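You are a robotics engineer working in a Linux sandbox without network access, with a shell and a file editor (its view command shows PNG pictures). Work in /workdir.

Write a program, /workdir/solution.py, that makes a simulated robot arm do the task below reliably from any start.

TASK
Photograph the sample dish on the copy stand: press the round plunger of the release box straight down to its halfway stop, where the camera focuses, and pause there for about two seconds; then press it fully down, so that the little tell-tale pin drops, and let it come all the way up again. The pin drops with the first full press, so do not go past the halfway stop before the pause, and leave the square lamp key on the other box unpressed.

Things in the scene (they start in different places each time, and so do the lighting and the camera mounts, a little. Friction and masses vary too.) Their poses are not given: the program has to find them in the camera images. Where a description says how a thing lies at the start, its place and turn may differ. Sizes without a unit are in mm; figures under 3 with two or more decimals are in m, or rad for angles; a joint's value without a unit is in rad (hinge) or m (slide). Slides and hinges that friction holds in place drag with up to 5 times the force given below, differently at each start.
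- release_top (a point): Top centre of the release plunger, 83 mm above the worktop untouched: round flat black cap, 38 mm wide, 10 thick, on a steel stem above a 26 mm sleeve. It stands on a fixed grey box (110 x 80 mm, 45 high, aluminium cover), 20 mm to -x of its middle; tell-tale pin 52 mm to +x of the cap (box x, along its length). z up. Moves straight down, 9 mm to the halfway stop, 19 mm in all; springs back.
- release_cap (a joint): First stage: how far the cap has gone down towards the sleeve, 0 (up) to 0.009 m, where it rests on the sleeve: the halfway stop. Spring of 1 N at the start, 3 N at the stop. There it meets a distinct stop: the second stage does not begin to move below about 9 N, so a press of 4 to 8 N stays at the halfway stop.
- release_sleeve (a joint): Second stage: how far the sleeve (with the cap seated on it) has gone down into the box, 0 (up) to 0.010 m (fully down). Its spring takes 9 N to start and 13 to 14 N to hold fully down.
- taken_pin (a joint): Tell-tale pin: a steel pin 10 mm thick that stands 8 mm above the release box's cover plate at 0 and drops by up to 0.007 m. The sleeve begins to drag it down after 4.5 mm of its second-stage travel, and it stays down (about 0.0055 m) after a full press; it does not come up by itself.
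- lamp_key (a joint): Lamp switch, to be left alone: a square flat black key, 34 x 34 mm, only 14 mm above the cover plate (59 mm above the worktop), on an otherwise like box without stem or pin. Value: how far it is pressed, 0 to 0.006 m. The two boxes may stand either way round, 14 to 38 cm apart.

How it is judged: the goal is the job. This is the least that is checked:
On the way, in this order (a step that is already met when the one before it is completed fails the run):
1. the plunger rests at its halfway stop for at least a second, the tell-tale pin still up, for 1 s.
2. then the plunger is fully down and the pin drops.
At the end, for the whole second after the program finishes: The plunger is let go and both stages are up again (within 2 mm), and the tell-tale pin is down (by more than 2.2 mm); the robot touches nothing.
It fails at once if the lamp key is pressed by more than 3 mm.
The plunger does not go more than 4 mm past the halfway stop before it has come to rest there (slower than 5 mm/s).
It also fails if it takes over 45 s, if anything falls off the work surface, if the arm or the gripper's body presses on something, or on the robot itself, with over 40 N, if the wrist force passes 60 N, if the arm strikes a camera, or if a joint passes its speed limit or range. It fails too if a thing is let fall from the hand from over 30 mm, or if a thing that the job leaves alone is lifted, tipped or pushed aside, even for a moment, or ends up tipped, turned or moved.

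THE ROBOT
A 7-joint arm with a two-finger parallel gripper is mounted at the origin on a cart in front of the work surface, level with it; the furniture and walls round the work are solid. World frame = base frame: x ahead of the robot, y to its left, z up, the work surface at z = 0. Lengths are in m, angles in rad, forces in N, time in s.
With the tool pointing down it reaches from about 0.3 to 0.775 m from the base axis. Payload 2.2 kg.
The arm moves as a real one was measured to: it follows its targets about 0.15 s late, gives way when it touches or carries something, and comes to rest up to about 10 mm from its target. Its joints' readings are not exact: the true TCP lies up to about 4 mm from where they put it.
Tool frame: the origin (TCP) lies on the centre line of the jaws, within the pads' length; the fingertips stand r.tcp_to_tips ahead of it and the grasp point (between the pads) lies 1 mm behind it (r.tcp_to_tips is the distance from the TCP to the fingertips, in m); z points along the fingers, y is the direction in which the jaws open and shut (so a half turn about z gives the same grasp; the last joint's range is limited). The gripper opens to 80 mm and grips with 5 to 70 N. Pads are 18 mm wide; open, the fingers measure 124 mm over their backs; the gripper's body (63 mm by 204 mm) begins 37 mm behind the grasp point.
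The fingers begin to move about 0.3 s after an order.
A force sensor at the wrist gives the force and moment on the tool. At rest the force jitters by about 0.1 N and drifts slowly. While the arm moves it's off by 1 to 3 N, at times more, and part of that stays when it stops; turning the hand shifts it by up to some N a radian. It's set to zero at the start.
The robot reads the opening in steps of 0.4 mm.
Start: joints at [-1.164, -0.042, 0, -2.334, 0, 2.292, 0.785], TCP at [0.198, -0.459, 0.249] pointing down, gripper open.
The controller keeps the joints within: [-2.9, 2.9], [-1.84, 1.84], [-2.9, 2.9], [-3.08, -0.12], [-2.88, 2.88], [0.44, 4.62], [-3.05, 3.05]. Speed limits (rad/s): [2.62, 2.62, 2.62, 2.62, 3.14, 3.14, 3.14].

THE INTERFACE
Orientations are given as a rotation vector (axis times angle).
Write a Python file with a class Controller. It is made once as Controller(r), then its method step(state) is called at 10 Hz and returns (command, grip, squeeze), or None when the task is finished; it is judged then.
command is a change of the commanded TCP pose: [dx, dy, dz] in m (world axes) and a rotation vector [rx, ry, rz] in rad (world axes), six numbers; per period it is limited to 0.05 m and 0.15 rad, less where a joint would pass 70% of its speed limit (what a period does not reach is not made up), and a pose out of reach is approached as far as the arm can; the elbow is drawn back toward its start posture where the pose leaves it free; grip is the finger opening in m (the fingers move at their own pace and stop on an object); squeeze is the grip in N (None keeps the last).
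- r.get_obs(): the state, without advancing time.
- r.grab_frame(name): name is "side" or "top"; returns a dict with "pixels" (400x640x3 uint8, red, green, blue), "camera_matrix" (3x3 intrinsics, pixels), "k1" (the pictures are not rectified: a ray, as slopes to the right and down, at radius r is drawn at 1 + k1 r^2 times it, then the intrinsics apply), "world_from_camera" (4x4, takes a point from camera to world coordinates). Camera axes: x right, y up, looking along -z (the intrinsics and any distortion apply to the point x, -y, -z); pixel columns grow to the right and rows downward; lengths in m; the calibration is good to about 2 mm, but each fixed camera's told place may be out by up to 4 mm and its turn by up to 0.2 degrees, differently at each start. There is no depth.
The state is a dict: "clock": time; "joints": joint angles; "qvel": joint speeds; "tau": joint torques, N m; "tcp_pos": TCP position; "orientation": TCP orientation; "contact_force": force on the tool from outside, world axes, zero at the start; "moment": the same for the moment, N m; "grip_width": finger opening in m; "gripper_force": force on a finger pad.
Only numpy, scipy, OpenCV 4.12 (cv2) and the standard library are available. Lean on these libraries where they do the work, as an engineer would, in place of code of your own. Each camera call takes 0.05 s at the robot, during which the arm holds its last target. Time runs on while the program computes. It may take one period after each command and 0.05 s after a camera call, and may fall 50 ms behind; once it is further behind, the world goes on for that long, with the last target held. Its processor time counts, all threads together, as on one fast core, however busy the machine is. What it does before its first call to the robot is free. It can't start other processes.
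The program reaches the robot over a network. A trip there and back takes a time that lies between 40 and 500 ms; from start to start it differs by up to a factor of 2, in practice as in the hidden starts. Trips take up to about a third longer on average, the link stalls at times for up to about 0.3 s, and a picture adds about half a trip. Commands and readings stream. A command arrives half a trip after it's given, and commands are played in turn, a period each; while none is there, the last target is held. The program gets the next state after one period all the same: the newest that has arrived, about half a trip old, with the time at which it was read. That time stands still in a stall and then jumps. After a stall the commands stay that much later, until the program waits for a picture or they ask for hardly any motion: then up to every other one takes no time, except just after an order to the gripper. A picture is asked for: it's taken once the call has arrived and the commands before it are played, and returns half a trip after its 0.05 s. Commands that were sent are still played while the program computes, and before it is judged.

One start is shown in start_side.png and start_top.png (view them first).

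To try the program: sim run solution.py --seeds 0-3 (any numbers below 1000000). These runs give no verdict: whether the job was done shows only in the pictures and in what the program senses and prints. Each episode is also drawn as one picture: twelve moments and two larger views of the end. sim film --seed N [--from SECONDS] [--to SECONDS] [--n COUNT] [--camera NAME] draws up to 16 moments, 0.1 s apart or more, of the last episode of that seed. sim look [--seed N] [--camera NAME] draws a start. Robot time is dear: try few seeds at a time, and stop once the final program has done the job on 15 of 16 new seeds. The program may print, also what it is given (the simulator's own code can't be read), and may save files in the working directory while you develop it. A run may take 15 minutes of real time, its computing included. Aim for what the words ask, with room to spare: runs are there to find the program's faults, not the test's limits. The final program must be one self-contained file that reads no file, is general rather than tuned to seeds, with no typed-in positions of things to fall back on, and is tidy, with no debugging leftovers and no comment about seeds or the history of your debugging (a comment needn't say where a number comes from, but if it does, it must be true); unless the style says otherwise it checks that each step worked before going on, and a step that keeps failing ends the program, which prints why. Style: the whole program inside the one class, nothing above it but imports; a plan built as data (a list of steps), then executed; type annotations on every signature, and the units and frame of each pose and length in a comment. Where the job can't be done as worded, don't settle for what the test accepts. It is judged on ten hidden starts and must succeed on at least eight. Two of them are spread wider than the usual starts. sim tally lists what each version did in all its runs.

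View /workdir/start_side.png

View /workdir/start_top.png

```bash
cd /workdir; ls -la; sim --help; sim run --help; sim look --help; sim film --help; python3 -V; nproc
```

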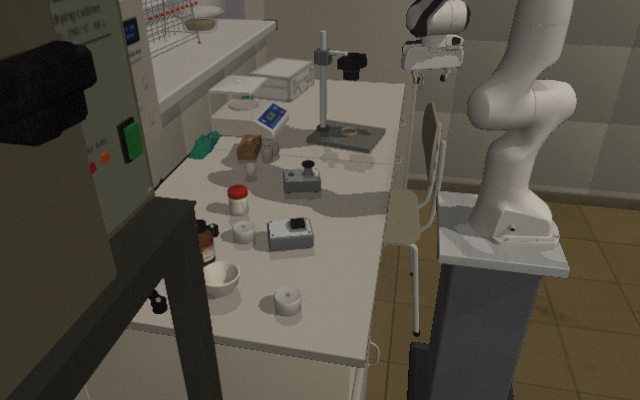

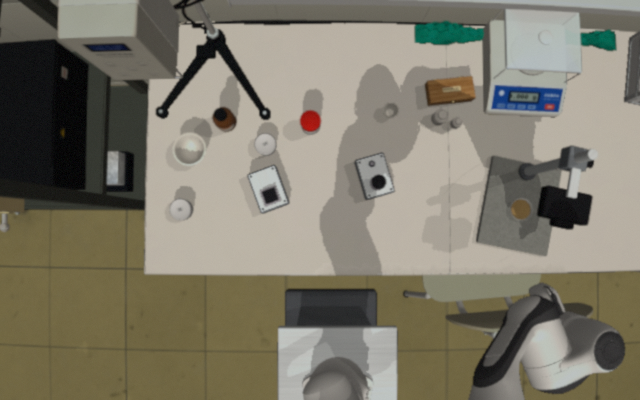

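```text
total 716
drwxr-xr-x  3 agent agent   4096 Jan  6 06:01 .
drwxr-xr-x 23 root  root    4096 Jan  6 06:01 ..
drwxr-xr-x  2 agent agent   4096 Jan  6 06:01 pics
-rw-r--r--  1 agent agent 393938 Jan  1  1970 start_side.png
-rw-r--r--  1 agent agent 321719 Jan  1  1970 start_top.png
usage: sim [-h] {run,look,film,tally} ...

positional arguments:
  {run,look,film,tally}

options:
  -h, --help            show this help message and exit
usage: sim run [-h] [--seeds SEEDS] [--film] program

positional arguments:
  program

options:
  -h, --help     show this help message and exit
  --seeds SEEDS
  --film
usage: sim look [-h] [--seed SEED] [--camera CAMERA]

options:
  -h, --help       show this help message and exit
  --seed SEED
  --camera CAMERA
usage: sim film [-h] [--seed SEED] [--from START] [--to STOP] [--n N]
                [--camera CAMERA]

options:
  -h, --help       show this help message and exit
  --seed SEED
  --from START
  --to STOP
  --n N
  --camera CAMERA
Python 3.13.15
4
```

```bash
cd /workdir; for s in 0 1 2 3; do sim look --seed $s; done; ls pics; sim tally
```

```text
picture: /workdir/pics/look_1.png
picture: /workdir/pics/look_2.png
picture: /workdir/pics/look_3.png
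picture: /workdir/pics/look_4.png
look_1.png
look_2.png
look_3.png
look_4.png
no runs yet
```

View /workdir/pics/look_1.png

View /workdir/pics/look_2.png

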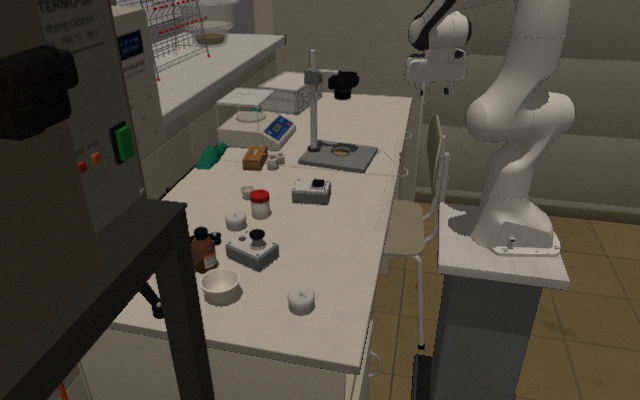

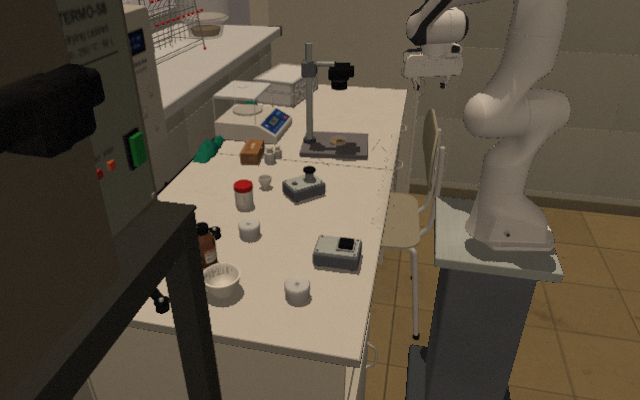

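```bash
cd /workdir; mkdir -p data; cat > cap.py <<'E'
import numpy as np, pickle, time, os
class Controller:
    def __init__(s,r):
        s.r=r
    def step(s,st):
        d={n:s.r.grab_frame(n) for n in('top','side')}
        d['st']=st; d['tips']=s.r.tcp_to_tips
        k=len(os.listdir('data'))
        pickle.dump(d,open(f'data/f{k:02d}_{os.getpid()}.pkl','wb'))
        print(k,st['clock'],s.r.get_obs()['clock'])
        return None
E
time sim run cap.py --seeds 0-11; ls data; python3 -c "
import pickle,glob,numpy as np
np.set_printoptions(precision=4,suppress=True)
for f in sorted(glob.glob('data/*'))[:2]:
    d=pickle.load(open(f,'rb'))
    for n in('top','side'): print({k:v for k,v in d[n].items() if k!='pixels'})
    print(d['st'],d['tips'])
"
```

```text
seed 0: ran (1.96 s, 0.06 s of it while the program computed)
  peaks (forces smoothed over 0.04 s; joint_speed as a share of its limit): {'wrist_N': 0.06, 'joint_speed': 0.0}
  printed:
    3 0.0 0.5833
seed 1: ran (1.68 s)
  peaks (forces smoothed over 0.04 s; joint_speed as a share of its limit): {'wrist_N': 0.06, 'joint_speed': 0.0}
  printed:
    1 0.0 0.3417
seed 2: ran (1.92 s)
  peaks (forces smoothed over 0.04 s; joint_speed as a share of its limit): {'wrist_N': 0.06, 'joint_speed': 0.0}
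  printed:
    0 0.0 0.5333
seed 3: ran (1.8 s)
  peaks (forces smoothed over 0.04 s; joint_speed as a share of its limit): {'wrist_N': 0.06, 'joint_speed': 0.0}
  printed:
    2 0.0 0.4417
seed 4: ran (1.76 s)
  peaks (forces smoothed over 0.04 s; joint_speed as a share of its limit): {'wrist_N': 0.06, 'joint_speed': 0.0}
  printed:
    4 0.0 0.4
seed 5: ran (2.07 s)
  peaks (forces smoothed over 0.04 s; joint_speed as a share of its limit): {'wrist_N': 0.06, 'joint_speed': 0.0}
  printed:
    5 0.0 0.6917
seed 6: ran (1.79 s)
  peaks (forces smoothed over 0.04 s; joint_speed as a share of its limit): {'wrist_N': 0.06, 'joint_speed': 0.0}
  printed:
    6 0.0 0.425
seed 7: ran (1.69 s)
  peaks (forces smoothed over 0.04 s; joint_speed as a share of its limit): {'wrist_N': 0.06, 'joint_speed': 0.0}
  printed:
    7 0.0 0.3417
seed 8: ran (1.9 s)
  peaks (forces smoothed over 0.04 s; joint_speed as a share of its limit): {'wrist_N': 0.06, 'joint_speed': 0.0}
  printed:
    8 0.0 0.5167
seed 9: ran (1.83 s)
  peaks (forces smoothed over 0.04 s; joint_speed as a share of its limit): {'wrist_N': 0.06, 'joint_speed': 0.0}
  printed:
    11 0.0 0.4583
seed 10: ran (1.86 s)
  peaks (forces smoothed over 0.04 s; joint_speed as a share of its limit): {'wrist_N': 0.06, 'joint_speed': 0.0}
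  printed:
    9 0.0 0.475
seed 11: ran (1.87 s)
  peaks (forces smoothed over 0.04 s; joint_speed as a share of its limit): {'wrist_N': 0.06, 'joint_speed': 0.0}
  printed:
    10 0.0 0.4833
12 run
f00_951.pkl
f01_952.pkl
f02_954.pkl
f03_948.pkl
f04_982.pkl
f05_984.pkl
f06_988.pkl
f07_991.pkl
f08_1014.pkl
f09_1020.pkl
f10_1028.pkl
f11_1017.pkl
{'camera_matrix': array([[531.5859,   0.    , 326.1509],
       [  0.    , 531.5859, 191.4645],
       [  0.    ,   0.    ,   1.    ]]), 'k1': -0.12673225713238234, 'world_from_camera': array([[-0.0291,  0.9969, -0.0736,  0.4116],
       [-0.9996, -0.0293, -0.0024,  0.0392],
       [-0.0045,  0.0735,  0.9973,  1.4344],
       [ 0.    ,  0.    ,  0.    ,  1.    ]])}
{'camera_matrix': array([[486.278 ,   0.    , 307.7518],
       [  0.    , 486.278 , 184.9325],
       [  0.    ,   0.    ,   1.    ]]), 'k1': -0.017724979960470788, 'world_from_camera': array([[-0.9698,  0.0973, -0.2236,  0.2362],
       [-0.2429, -0.4669,  0.8503,  1.1699],
       [-0.0217,  0.8789,  0.4764,  0.7355],
       [ 0.    ,  0.    ,  0.    ,  1.    ]])}
{'clock': 0.0, 'joints': array([-1.1641, -0.0426,  0.0001, -2.3373, -0.    ,  2.2923,  0.7854]), 'qvel': array([ 0.002 ,  0.001 ,  0.0019, -0.0023,  0.0018,  0.0011,  0.0003]), 'tau': array([ -0.0038, -26.9881,  -0.0431,  21.3453,   0.4742,   2.4599,
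         0.0362]), 'tcp_pos': array([ 0.1974, -0.4581,  0.2483]), 'orientation': array([-2.6233,  1.7262,  0.0032]), 'contact_force': array([0., 0., 0.]), 'moment': array([ 0.0006,  0.0031, -0.0017]), 'gripper_force': 0.0, 'grip_width': 0.080514} 0.008
{'camera_matrix': array([[531.5859,   0.    , 326.1509],
       [  0.    , 531.5859, 191.4645],
       [  0.    ,   0.    ,   1.    ]]), 'k1': -0.12673225713238234, 'world_from_camera': array([[-0.0194,  0.9984, -0.0526,  0.427 ],
       [-0.9998, -0.019 ,  0.0079,  0.0458],
       [ 0.0068,  0.0527,  0.9986,  1.4078],
       [ 0.    ,  0.    ,  0.    ,  1.    ]])}
{'camera_matrix': array([[486.278 ,   0.    , 307.7518],
       [  0.    , 486.278 , 184.9325],
       [  0.    ,   0.    ,   1.    ]]), 'k1': -0.017724979960470788, 'world_from_camera': array([[-0.9741,  0.1019, -0.2019,  0.2316],
       [-0.226 , -0.469 ,  0.8538,  1.1762],
       [-0.0078,  0.8773,  0.4799,  0.7408],
       [ 0.    ,  0.    ,  0.    ,  1.    ]])}
{'clock': 0.0, 'joints': array([-1.1641, -0.0426,  0.0001, -2.3373,  0.    ,  2.2923,  0.7854]), 'qvel': array([-0.0028, -0.0003,  0.0035,  0.0029,  0.0022,  0.0028,  0.0013]), 'tau': array([ -0.0032, -26.9845,  -0.0372,  21.3501,   0.4766,   2.4611,
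         0.0404]), 'tcp_pos': array([ 0.1974, -0.4581,  0.2483]), 'orientation': array([-2.6233,  1.7262,  0.0032]), 'contact_force': array([0., 0., 0.]), 'moment': array([ 0.0024, -0.0054,  0.0016]), 'gripper_force': 0.0, 'grip_width': 0.080514} 0.008

real	0m44.670s
user	0m0.049s
sys	0m0.105s
```

```bash
cd /workdir; cat > mont.py <<'E'
import pickle,glob,numpy as np,cv2
D=[pickle.load(open(f,'rb')) for f in sorted(glob.glob('data/f*'))]
T=[cv2.resize(d['top']['pixels'][80:290,170:500,::-1],None,fx=1.6,fy=1.6,interpolation=cv2.INTER_CUBIC) for d in D]
cv2.imwrite('m_top.png',np.vstack([np.hstack(T[i:i+3]) for i in range(0,12,3)]))
T=[cv2.resize(d['side']['pixels'][130:310,200:410,::-1],None,fx=2.2,fy=2.2,interpolation=cv2.INTER_CUBIC) for d in D]
cv2.imwrite('m_side.png',np.vstack([np.hstack(T[i:i+4]) for i in range(0,12,4)]))
E
python3 mont.py
```

View /workdir/m_top.png

View /workdir/m_side.png

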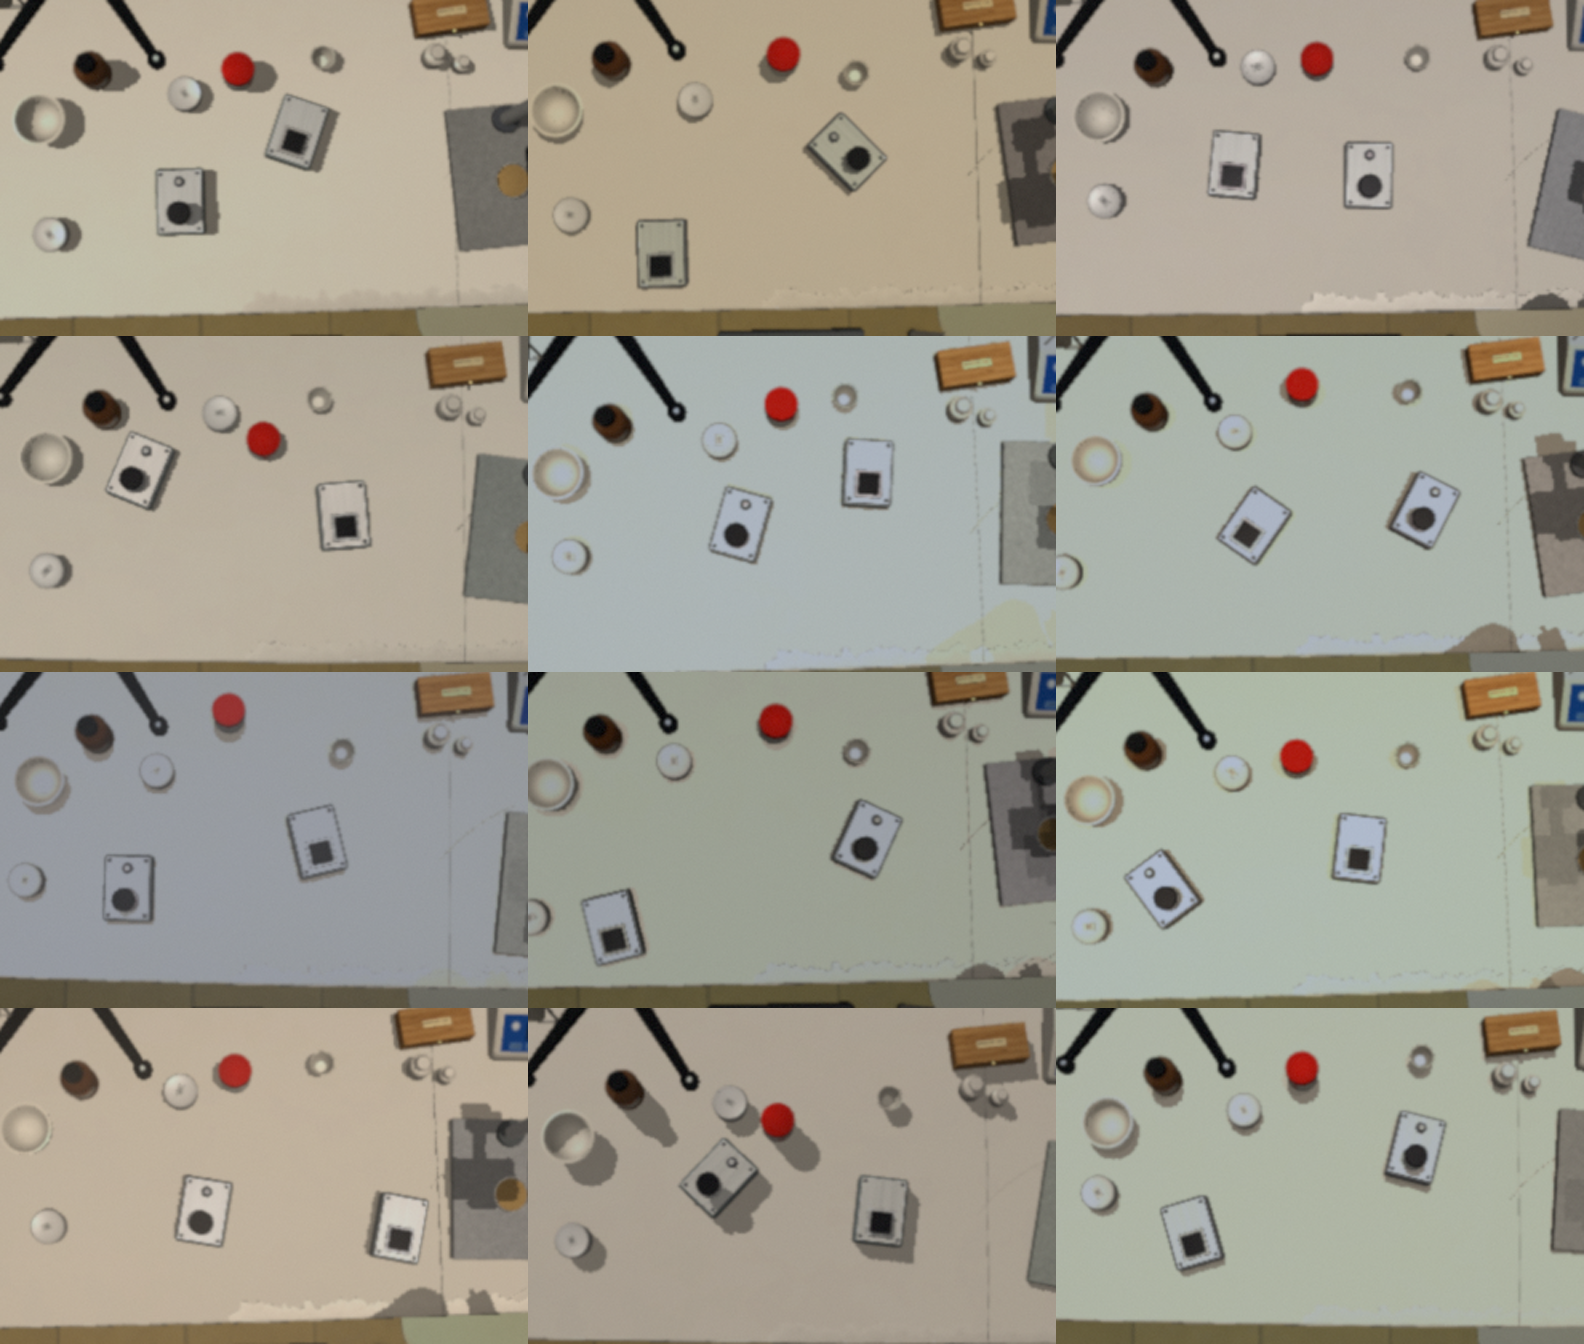

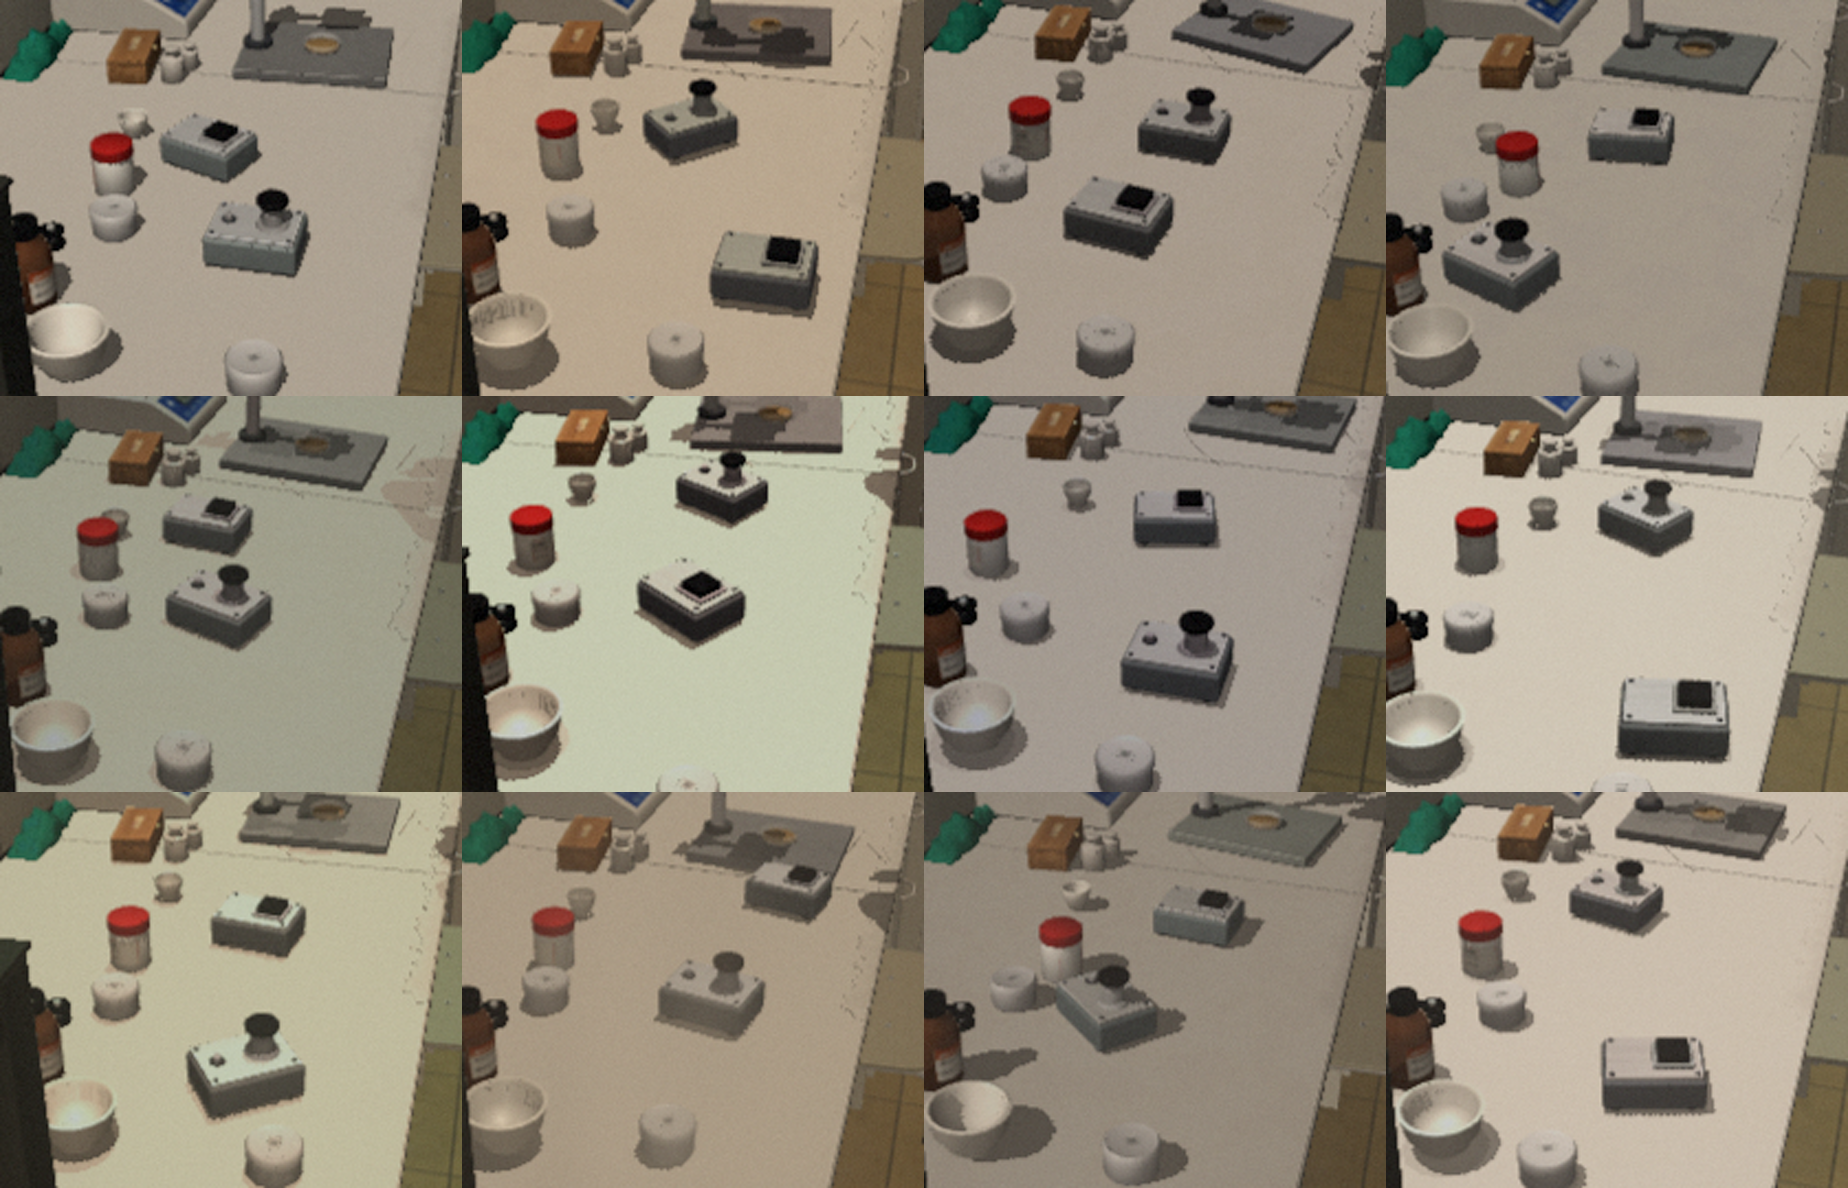

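```bash
cd /workdir; cat > geo.py <<'E'
import pickle,glob,numpy as np,cv2
D=[pickle.load(open(f,'rb')) for f in sorted(glob.glob('data/f*'))]
def proj(f,P):
    T=f['world_from_camera'];c=(P-T[:3,3])@T[:3,:3]
    s=np.stack([c[...,0],-c[...,1]],-1)/-c[...,2:3]
    s=s*(1+f['k1']*(s**2).sum(-1,keepdims=True));K=f['camera_matrix']
    return s*[K[0,0],K[1,1]]+K[:2,2]
def ray(f,uv):
    s=cv2.undistortPoints(np.array([[uv]],float),f['camera_matrix'],np.array([f['k1'],0,0,0]))[0,0]
    T=f['world_from_camera'];d=T[:3,:3]@[s[0],-s[1],-1];return T[:3,3],d/np.linalg.norm(d)
def tri(d,a,b):
    A=0;B=0
    for f,uv in((d['top'],a),(d['side'],b)):
        o,v=ray(f,uv);M=np.eye(3)-np.outer(v,v);A=A+M;B=B+M@o
    return np.linalg.solve(A,B)
if __name__=='__main__':
    d=D[3]
    cv2.imwrite('a.png',cv2.resize(np.vstack([d['top']['pixels'],d['side']['pixels']])[...,::-1],None,fx=2,fy=2,interpolation=cv2.INTER_CUBIC))
E
python3 geo.py
```

View /workdir/a.png

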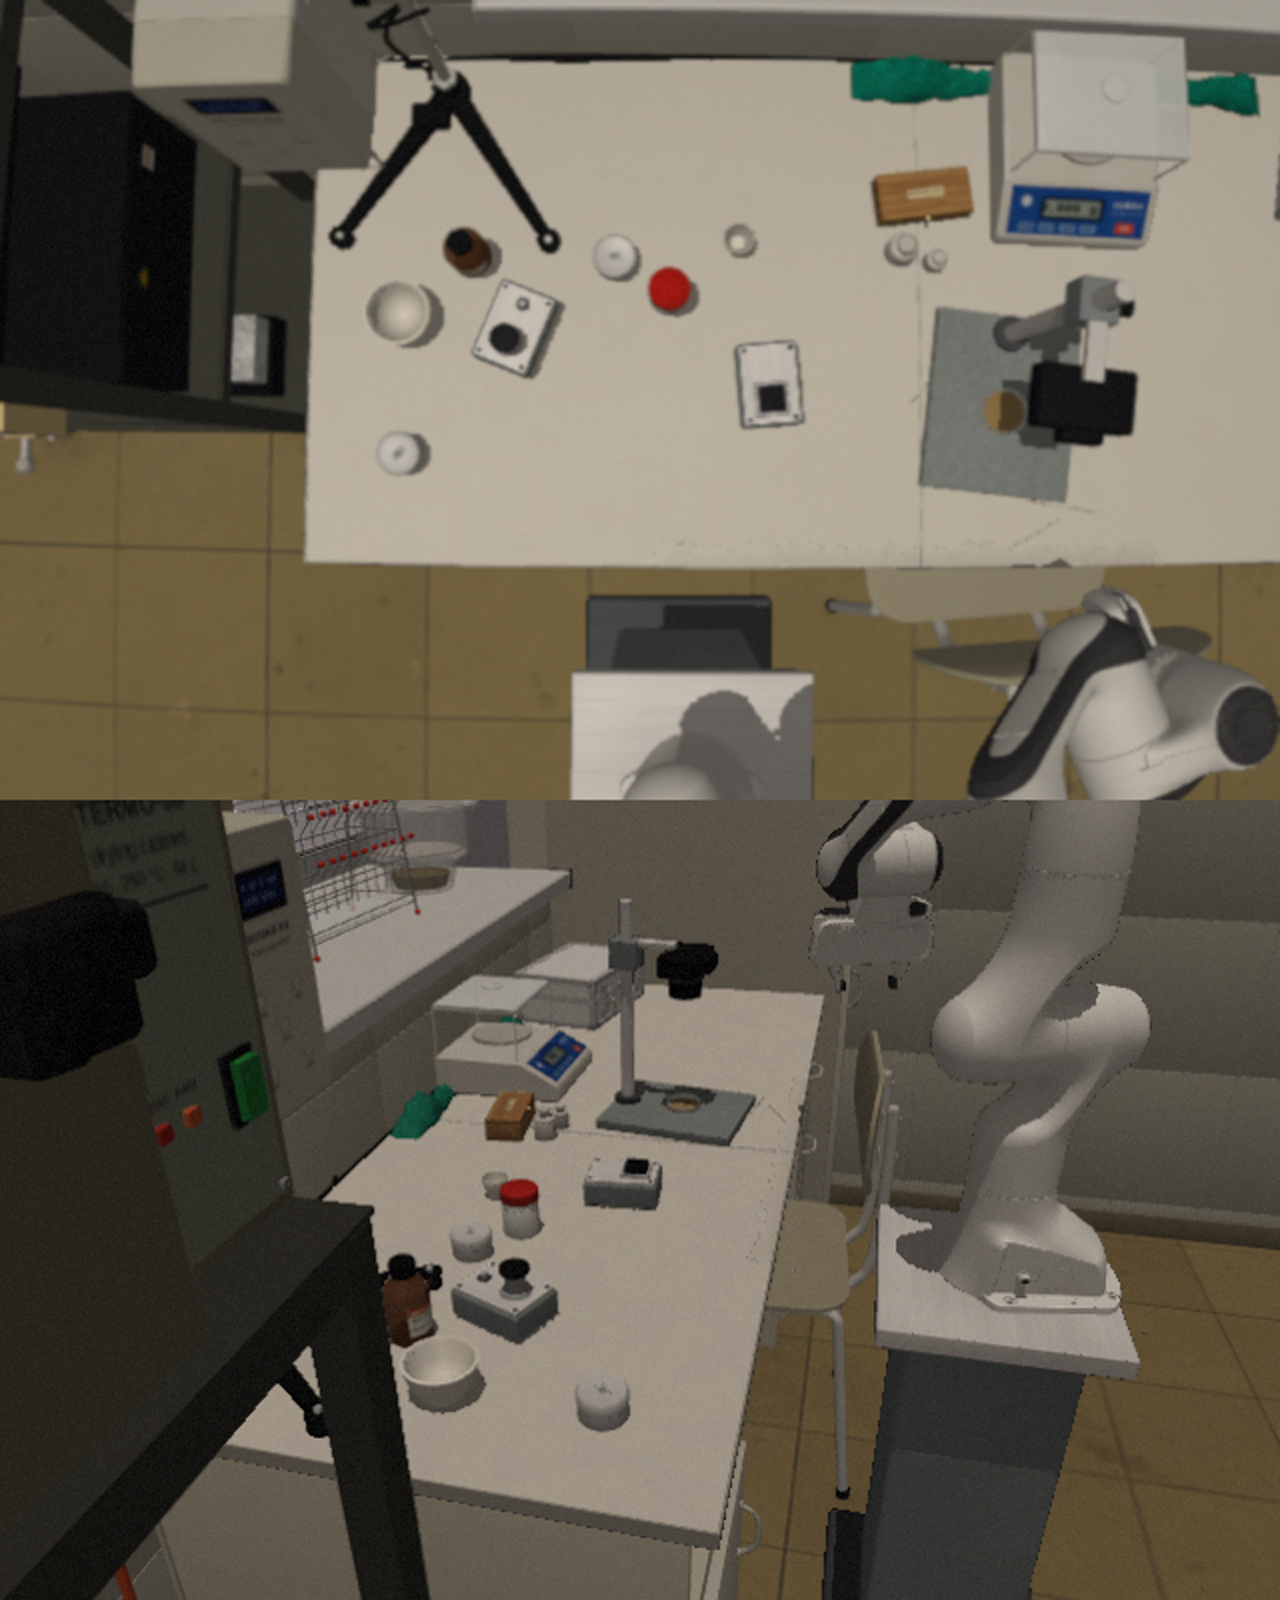

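```bash
cd /workdir; cat > det.py <<'E'
from geo import *
import time
from scipy import ndimage, optimize, special
np.set_printoptions(precision=3,suppress=True,linewidth=200)
d=D[3]
for n,a,b in[('bottle',(460,242),(402,1262)),('jar',(669,289),(519,1189)),('cam',(1085,400),(688,950)),('col',(1125,293),(626,901)),('cap',(505,339),(514,1267)),('key',(772,398),(637,1165))]:
    print(n,tri(d,np.array(a)/2-.25,(np.array(b)-[0,800])/2-.25))
def rect(f,xs,ys,z):
    X,Y=np.meshgrid(xs,ys,indexing='ij');uv=proj(f,np.stack([X,Y,np.full_like(X,z)],-1)).astype('f4')
    return cv2.remap(f['pixels'],uv[...,0],uv[...,1],cv2.INTER_LINEAR,borderMode=cv2.BORDER_REPLICATE)
rows=[]
for d in D:
    t=time.process_time()
    s=.002;xs=np.arange(.2,.85,s);ys=np.arange(-.6,.6,s)
    g=rect(d['top'],xs,ys,.083).max(2).astype('f4')
    o=np.arange(-15,16)*s;R=np.hypot(*np.meshgrid(o,o))
    tm=np.clip((R-.019)/.005+.5,0,1).astype('f4')
    sc=cv2.matchTemplate(g,tm,cv2.TM_CCOEFF_NORMED)
    pk=np.argwhere((sc==ndimage.maximum_filter(sc,15))&(sc>.55))
    pk=sorted(pk,key=lambda p:-sc[tuple(p)])[:5]
    print('--',time.process_time()-t)
    row=[]
    for p in pk:
        c=np.array([xs[p[0]+15],ys[p[1]+15]]);print(c,sc[tuple(p)])
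    for p in pk[:3]:
        c=np.array([xs[p[0]+15],ys[p[1]+15]])
        o=np.arange(-80,80)*.001
        row.append(rect(d['top'],c[0]+o,c[1]+o,.083)[::-1,::-1])
        uv=proj(d['side'],np.r_[c,.083])
        im=cv2.warpAffine(d['side']['pixels'],np.array([[4,0,80-4*uv[0]],[0,4,60-4*uv[1]]]),(160,160),flags=cv2.INTER_CUBIC)
        cv2.circle(im,(80,60),2,(255,0,0),-1);row.append(im)
    while len(row)<6: row.append(row[0]*0)
    rows.append(np.hstack(row))
cv2.imwrite('a.png',np.hstack([np.vstack(rows[:6]),np.vstack(rows[6:])])[...,::-1])
E
python3 det.py
```

View /workdir/a.png

```text
bottle [0.702 0.298 0.097]
jar [0.65  0.035 0.06 ]
cam [ 0.493 -0.41   0.294]
col [ 0.6   -0.425  0.367]
cap [0.583 0.243 0.072]
key [ 0.51  -0.099  0.047]
-- 0.15557145099999992
[ 0.568 -0.03 ] 0.92313707
[0.46  0.156] 0.8972062
[0.716 0.454] 0.69623363
[0.706 0.302] 0.67610526
[0.43 0.33] 0.6689092
-- 0.05006034899999978
[0.364 0.222] 0.9399103
[ 0.526 -0.088] 0.9338777
[ 0.688 -0.244] 0.9015009
[0.666 0.042] 0.7348226
[ 0.678 -0.292] 0.72986543
-- 0.044681264000000054
[ 0.496 -0.056] 0.9824981
[0.516 0.162] 0.92953527
[ 0.696 -0.258] 0.7298215
[ 0.302 -0.406] 0.7296045
[0.702 0.298] 0.70151293
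-- 0.05739764700000016
[ 0.51  -0.094] 0.93586344
[0.584 0.24 ] 0.92262214
[ 0.696 -0.256] 0.7398105
[0.706 0.302] 0.7052798
[0.716 0.454] 0.6825976
-- 0.0560976660000001
[0.504 0.1  ] 0.9637495
[ 0.58 -0.11] 0.9380431
[ 0.688 -0.254] 0.72967297
[0.698 0.302] 0.71337545
[ 0.718 -0.078] 0.69912404
-- 0.06700715400000012
[ 0.508 -0.146] 0.9121863
[0.488 0.136] 0.90870386
[ 0.692 -0.25 ] 0.76741385
[ 0.68  -0.298] 0.7198378
[0.702 0.302] 0.7135217
-- 0.060198950999999834
[0.426 0.232] 0.9533326
[ 0.508 -0.08 ] 0.9199744
[ 0.69  -0.256] 0.815711
[ 0.682 -0.306] 0.7124143
[0.712 0.452] 0.7072768
-- 0.05697346999999997
[ 0.506 -0.116] 0.9437432
[0.37  0.278] 0.9283204
[ 0.696 -0.252] 0.78066254
[ 0.686 -0.3  ] 0.70320314
[0.714 0.454] 0.69717914
-- 0.05160702799999983
[ 0.506 -0.05 ] 0.9376175
[0.452 0.256] 0.9189161
[ 0.67  -0.134] 0.7539868
[ 0.692 -0.254] 0.7438454
[0.702 0.3  ] 0.7120425
-- 0.05202841699999983
[0.456 0.102] 0.95895153
[ 0.42  -0.214] 0.92528224
[ 0.696 -0.248] 0.79883116
[ 0.682 -0.294] 0.7351391
[0.714 0.454] 0.707713
-- 0.04354747399999992
[ 0.478 -0.116] 0.9257759
[0.534 0.154] 0.913882
[ 0.644 -0.146] 0.7548961
[0.418 0.334] 0.70696986
[0.696 0.3  ] 0.6902908
-- 0.06825952899999965
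[ 0.568 -0.116] 0.9309526
[0.424 0.236] 0.9142456
[ 0.69  -0.254] 0.8523802
[0.674 0.066] 0.7260322
[ 0.682 -0.302] 0.7147983
```

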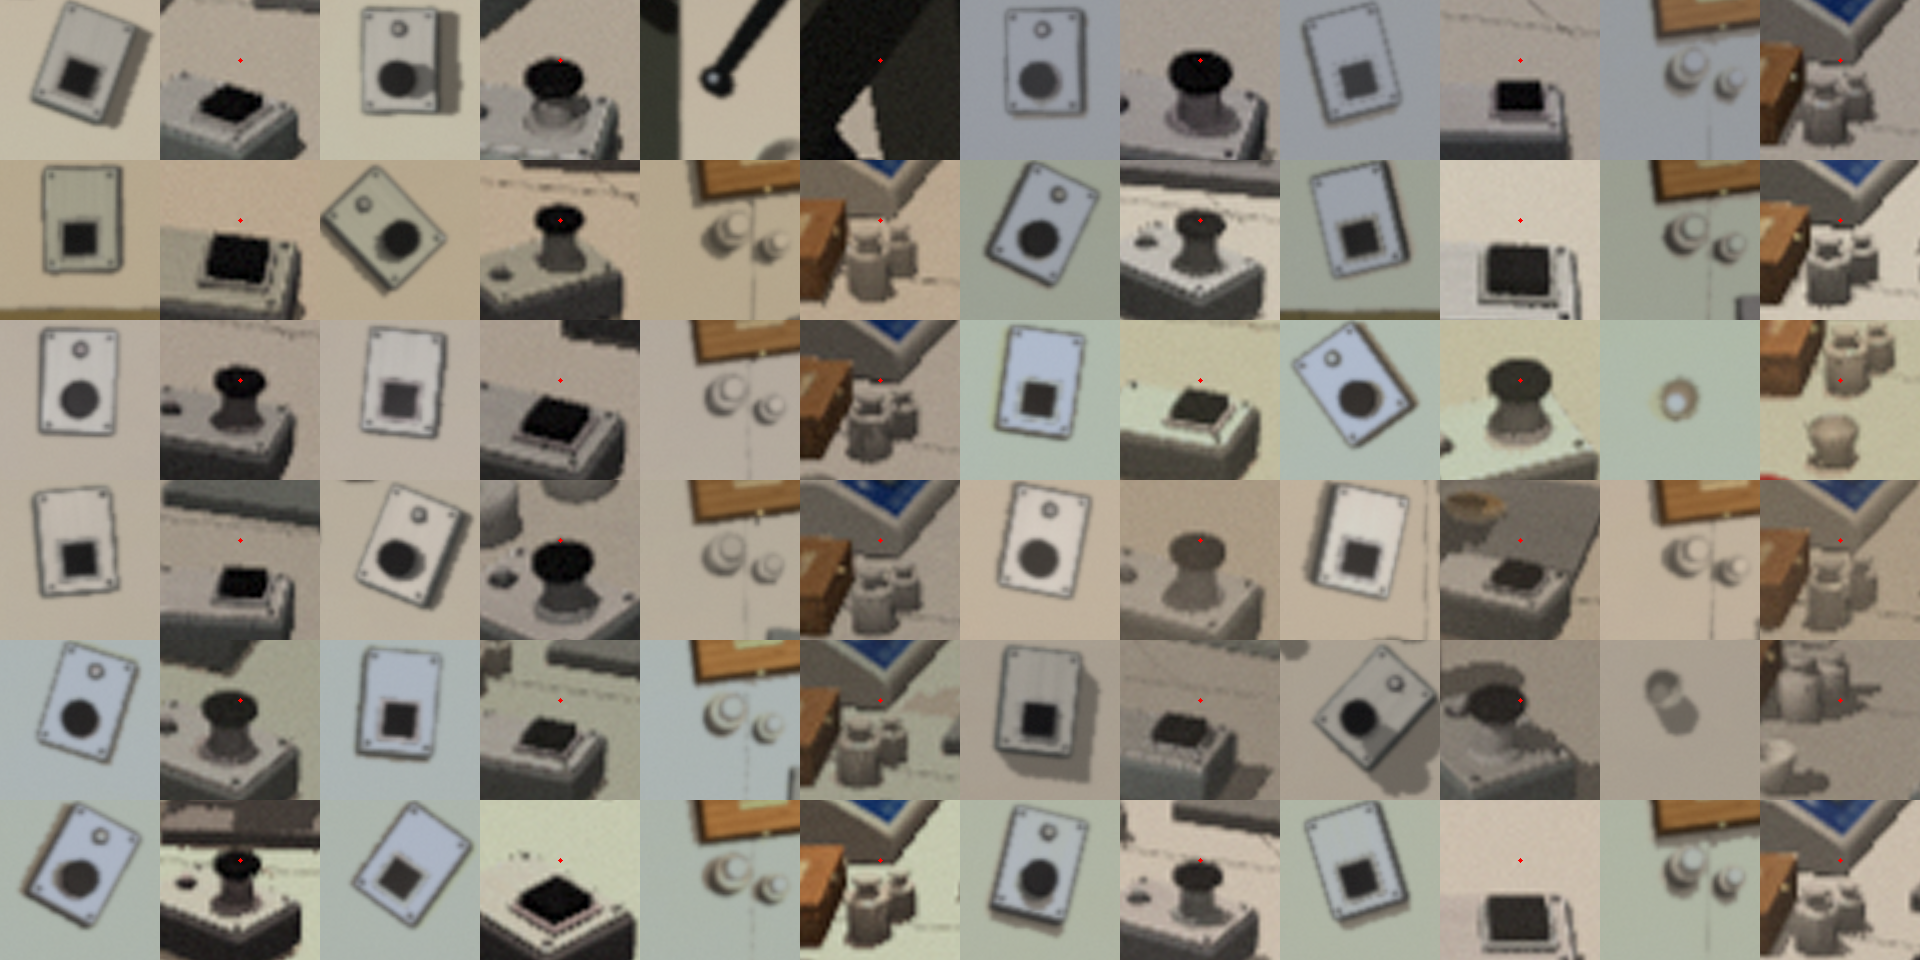

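```bash
cd /workdir; cat > det2.py <<'E'
from geo import *
import time
from scipy import ndimage
np.set_printoptions(precision=3,suppress=True,linewidth=200)
def samp(f,img,xy,z):
    uv=proj(f,np.concatenate([xy,np.full(xy.shape[:-1]+(1,),z)],-1)).astype('f4')
    return cv2.remap(img,uv[...,0],uv[...,1],cv2.INTER_LINEAR,borderMode=cv2.BORDER_REPLICATE)
for d in D:
    f=d['top'];G=np.log(f['pixels'].max(2).astype('f4')+20)
    BH=cv2.morphologyEx(G,cv2.MORPH_BLACKHAT,np.ones((5,5),'u1'))
    s=.002;grid=np.stack(np.meshgrid(np.arange(.2,.85,s),np.arange(-.6,.6,s),indexing='ij'),-1)
    g=samp(f,G,grid,.083)
    o=np.arange(-15,16)*s;R=np.hypot(*np.meshgrid(o,o))
    tm=np.clip((R-.019)/.005+.5,0,1).astype('f4')
    sc=cv2.matchTemplate(g,tm,cv2.TM_CCOEFF_NORMED)
    pk=np.argwhere((sc==ndimage.maximum_filter(sc,15))&(sc>.55))
    pk=sorted(pk,key=lambda p:-sc[tuple(p)])[:6]
    print('--')
    for p in pk:
        c=grid[p[0]+15,p[1]+15].copy()
        a=np.linspace(0,2*np.pi,48,endpoint=False);u=np.c_[np.cos(a),np.sin(a)];rr=np.arange(.010,.030,.0005)
        for it in range(2):
            pr=samp(f,G,c+u[:,None]*rr[None,:,None],.083)
            e=rr[ndimage.gaussian_filter1d(pr,3,axis=1,order=1).argmax(1)]
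            h=np.fft.rfft(e)/len(e);c+=2*np.array([h[1].real,-h[1].imag])
        con=np.median(pr[:,-4])-np.median(pr[:,0])
        yaw=np.radians(np.arange(0,360,2));ex=np.c_[np.cos(yaw),np.sin(yaw)];ey=ex@[[0,1],[-1,0]]
        t=np.linspace(-.85,.85,12);one=np.ones(12)
        L=np.r_[np.c_[t,one],np.c_[t,-one],np.c_[one,t],np.c_[-one,t]]*[.054,.039]+[.02,0]
        def place(c,L): return c+ex[:,None]*L[None,:,:1]+ey[:,None]*L[None,:,1:]
        res=[]
        cam=f['world_from_camera'][:3,3]
        for z in(.083,.059):
            cz=cam[:2]+(c-cam[:2])*(cam[2]-z)/(cam[2]-.083)
            b=np.percentile(samp(f,BH,place(cz,L),.045),25,axis=1);k=b.argmax()
            pin=samp(f,BH,place(cz,u[::4]*.006+[.052,0]),.048)[k].mean()
            res+=[b[k],np.degrees(yaw[k]),pin]
        print(c,'sc %.2f con %.2f r %.1f h4 %.2f'%(sc[tuple(p)],con,h[0].real*1e3,2e3*abs(h[4])),np.array(res))
E
python3 det2.py
```

```text
--
[ 0.569 -0.03 ] sc 0.94 con 1.36 r 17.5 h4 2.32 [  0.134 340.      0.008   0.11  340.      0.007]
[0.46  0.158] sc 0.94 con 1.23 r 18.0 h4 0.18 [  0.185   0.      0.269   0.15  358.      0.293]
[0.708 0.302] sc 0.76 con 1.61 r 16.8 h4 1.87 [ 0.004 36.     0.006  0.003 80.     0.005]
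[0.43 0.33] sc 0.67 con 0.56 r 18.1 h4 1.06 [  0.004 284.      0.003   0.004 222.      0.007]
[0.785 0.515] sc 0.67 con 0.70 r 20.6 h4 0.91 [  0.006  90.      0.017   0.009 186.      0.013]
[0.675 0.018] sc 0.66 con 0.52 r 23.0 h4 0.73 [ 0.004  2.     0.006  0.004 16.     0.004]
--
[ 0.527 -0.09 ] sc 0.96 con 1.34 r 17.6 h4 0.39 [ 0.173 44.     0.246  0.118 46.     0.259]
[0.364 0.221] sc 0.94 con 1.36 r 17.2 h4 2.01 [0.138 2.    0.006 0.212 0.    0.006]
[ 0.688 -0.245] sc 0.89 con 0.61 r 17.9 h4 2.42 [  0.005 298.      0.057   0.005  12.      0.259]
[0.701 0.308] sc 0.80 con 1.58 r 15.9 h4 0.36 [  0.003 246.      0.004   0.004 102.      0.006]
[0.664 0.043] sc 0.73 con 0.45 r 17.9 h4 0.66 [  0.004 100.      0.005   0.004 288.      0.013]
[ 0.676 -0.291] sc 0.71 con 0.51 r 13.5 h4 0.39 [  0.005 348.      0.002   0.005 354.      0.018]
--
[ 0.496 -0.056] sc 0.99 con 0.99 r 18.3 h4 0.17 [  0.204 356.      0.248   0.181 358.      0.26 ]
[0.515 0.162] sc 0.94 con 0.99 r 18.1 h4 2.25 [  0.206 354.      0.005   0.207 354.      0.005]
[0.703 0.299] sc 0.79 con 1.54 r 16.1 h4 0.62 [  0.004  44.      0.007   0.004 254.      0.025]
[ 0.305 -0.406] sc 0.75 con 0.56 r 14.8 h4 1.35 [  0.005 298.      0.023   0.005 294.      0.016]
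[ 0.697 -0.26 ] sc 0.71 con 0.22 r 17.8 h4 2.33 [  0.005  16.      0.265   0.005 244.      0.162]
[0.781 0.508] sc 0.68 con 0.74 r 18.4 h4 0.83 [  0.008 202.      0.003   0.009 102.      0.018]
--
[0.583 0.242] sc 0.95 con 1.38 r 18.7 h4 1.14 [  0.183 338.      0.173   0.142 334.      0.191]
[ 0.51  -0.094] sc 0.94 con 1.42 r 17.1 h4 1.96 [0.215 2.    0.005 0.228 4.    0.006]
[0.707 0.303] sc 0.79 con 1.54 r 15.9 h4 0.44 [ 0.004 42.     0.008  0.005 30.     0.005]
[ 0.701 -0.261] sc 0.73 con 0.13 r 22.2 h4 0.34 [  0.005 348.      0.199   0.005 284.      0.006]
[0.785 0.516] sc 0.68 con 0.64 r 20.3 h4 0.58 [  0.008 264.      0.004   0.008 100.      0.024]
[0.24  0.022] sc 0.64 con 0.23 r 20.3 h4 0.73 [  0.01  124.      0.025   0.01  118.      0.02 ]
--
[0.505 0.099] sc 0.97 con 1.29 r 17.7 h4 0.08 [  0.221 342.      0.262   0.185 342.      0.294]
[ 0.579 -0.11 ] sc 0.94 con 1.33 r 17.3 h4 2.26 [  0.136 350.      0.005   0.153 358.      0.005]
[0.7   0.302] sc 0.80 con 1.52 r 15.9 h4 0.40 [ 0.004 42.     0.003  0.004 80.     0.007]
[ 0.715 -0.078] sc 0.70 con 0.24 r 21.3 h4 0.41 [  0.005 312.      0.006   0.005 260.      0.007]
[ 0.688 -0.253] sc 0.70 con 0.27 r 16.0 h4 0.33 [  0.005 126.      0.007   0.005 152.      0.005]
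[0.778 0.51 ] sc 0.67 con 0.75 r 18.3 h4 1.11 [  0.008 246.      0.003   0.015 234.      0.004]
--
[ 0.509 -0.146] sc 0.94 con 1.09 r 18.5 h4 0.52 [  0.219 330.      0.298   0.112 336.      0.182]
[0.489 0.135] sc 0.92 con 1.09 r 17.5 h4 2.24 [  0.256 326.      0.006   0.276 324.      0.006]
[0.703 0.302] sc 0.80 con 1.53 r 16.1 h4 0.26 [ 0.004 52.     0.003  0.005 74.     0.006]
[ 0.693 -0.252] sc 0.74 con 0.31 r 16.4 h4 0.38 [  0.005  14.      0.339   0.005 300.      0.001]
[ 0.646 -0.534] sc 0.73 con 0.71 r 17.6 h4 2.21 [  0.006 344.      0.004   0.005  66.      0.003]
[ 0.592 -0.412] sc 0.72 con 0.76 r 22.9 h4 0.87 [  0.006 126.      0.003   0.005 178.      0.014]
--
[0.425 0.233] sc 0.97 con 0.86 r 18.6 h4 0.55 [  0.193 358.      0.198   0.103 358.      0.28 ]
[ 0.507 -0.079] sc 0.93 con 0.80 r 18.0 h4 2.40 [ 0.168 14.     0.005  0.193 16.     0.005]
[ 0.693 -0.258] sc 0.79 con 0.31 r 15.7 h4 0.41 [  0.005 222.      0.018   0.005 308.      0.012]
[0.703 0.302] sc 0.73 con 0.93 r 19.7 h4 2.17 [  0.004 244.      0.004   0.004  32.      0.003]
[ 0.55  -0.475] sc 0.72 con 0.48 r 22.5 h4 1.51 [  0.004 346.      0.008   0.006 124.      0.01 ]
[ 0.687 -0.307] sc 0.69 con 0.18 r 16.4 h4 0.42 [  0.006  28.      0.021   0.006 158.      0.027]
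--
[ 0.506 -0.115] sc 0.97 con 1.20 r 18.6 h4 0.12 [  0.219 332.      0.22    0.178 336.      0.256]
[0.37  0.277] sc 0.95 con 1.18 r 17.8 h4 2.19 [ 0.161 16.     0.005  0.186 12.     0.005]
[0.705 0.303] sc 0.77 con 1.54 r 17.1 h4 1.11 [ 0.004 72.     0.007  0.005 56.     0.005]
[ 0.696 -0.253] sc 0.75 con 0.38 r 16.2 h4 0.45 [  0.006 356.      0.256   0.007 110.      0.006]
[ 0.679 -0.54 ] sc 0.73 con 0.57 r 18.0 h4 1.19 [  0.007 322.      0.092   0.011 358.      0.033]
[ 0.625 -0.41 ] sc 0.70 con 0.41 r 22.8 h4 0.87 [  0.005  40.      0.01    0.006 124.      0.007]
--
[0.452 0.257] sc 0.95 con 1.13 r 18.4 h4 0.74 [ 0.225 36.     0.31   0.146 32.     0.28 ]
[ 0.506 -0.049] sc 0.94 con 1.15 r 17.5 h4 2.05 [  0.235 352.      0.003   0.256 352.      0.003]
[0.703 0.302] sc 0.80 con 1.53 r 16.1 h4 0.31 [  0.004  48.      0.004   0.004 160.      0.005]
[ 0.67  -0.133] sc 0.75 con 0.23 r 20.4 h4 0.29 [  0.004 330.      0.006   0.004 336.      0.004]
[ 0.691 -0.255] sc 0.72 con 0.28 r 16.3 h4 0.41 [  0.005  18.      0.25    0.005 108.      0.005]
[ 0.595 -0.428] sc 0.71 con 0.53 r 22.3 h4 1.18 [  0.004 136.      0.005   0.005 150.      0.007]
--
[0.457 0.103] sc 0.97 con 0.98 r 18.7 h4 0.20 [  0.236 350.      0.23    0.23  350.      0.204]
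[ 0.42  -0.215] sc 0.94 con 1.07 r 17.9 h4 2.28 [  0.152 344.      0.002   0.18  348.      0.003]
[ 0.696 -0.247] sc 0.79 con 0.44 r 17.0 h4 0.44 [  0.005 296.      0.033   0.005 294.      0.005]
[0.704 0.304] sc 0.76 con 0.96 r 19.5 h4 2.06 [  0.003  52.      0.005   0.004 134.      0.003]
[ 0.313 -0.342] sc 0.73 con 0.40 r 21.4 h4 2.21 [  0.003 244.      0.018   0.003  80.      0.003]
[ 0.681 -0.294] sc 0.72 con 0.39 r 13.7 h4 0.42 [ 0.005 14.     0.024  0.005 18.     0.042]
--
[ 0.477 -0.116] sc 0.94 con 1.39 r 17.1 h4 2.13 [  0.132 350.      0.014   0.142 354.      0.014]
[0.535 0.155] sc 0.94 con 1.41 r 17.1 h4 0.34 [  0.156 318.      0.323   0.105 314.      0.326]
[0.698 0.301] sc 0.77 con 1.59 r 15.7 h4 0.49 [ 0.005 56.     0.006  0.004 80.     0.005]
[ 0.646 -0.146] sc 0.76 con 0.37 r 18.2 h4 1.48 [  0.005   2.      0.064   0.005 332.      0.005]
[0.419 0.334] sc 0.70 con 0.37 r 22.9 h4 1.00 [  0.004   0.      0.004   0.005 128.      0.004]
[0.632 0.098] sc 0.68 con 0.33 r 22.6 h4 1.11 [  0.005 294.      0.003   0.005 290.      0.003]
--
[ 0.569 -0.116] sc 0.96 con 1.20 r 18.1 h4 0.30 [  0.2   346.      0.278   0.09  346.      0.264]
[0.424 0.237] sc 0.93 con 1.22 r 17.8 h4 2.05 [ 0.197 18.     0.005  0.227 16.     0.005]
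[ 0.693 -0.255] sc 0.83 con 0.57 r 16.4 h4 0.57 [  0.004 310.      0.051   0.005 122.      0.003]
[0.709 0.304] sc 0.78 con 1.55 r 15.9 h4 0.34 [ 0.004 24.     0.006  0.004  4.     0.006]
[ 0.621 -0.446] sc 0.73 con 0.54 r 22.9 h4 0.45 [  0.007 252.      0.007   0.006 218.      0.004]
[0.671 0.064] sc 0.72 con 0.42 r 21.0 h4 0.91 [  0.005 348.      0.009   0.005 164.      0.004]
```

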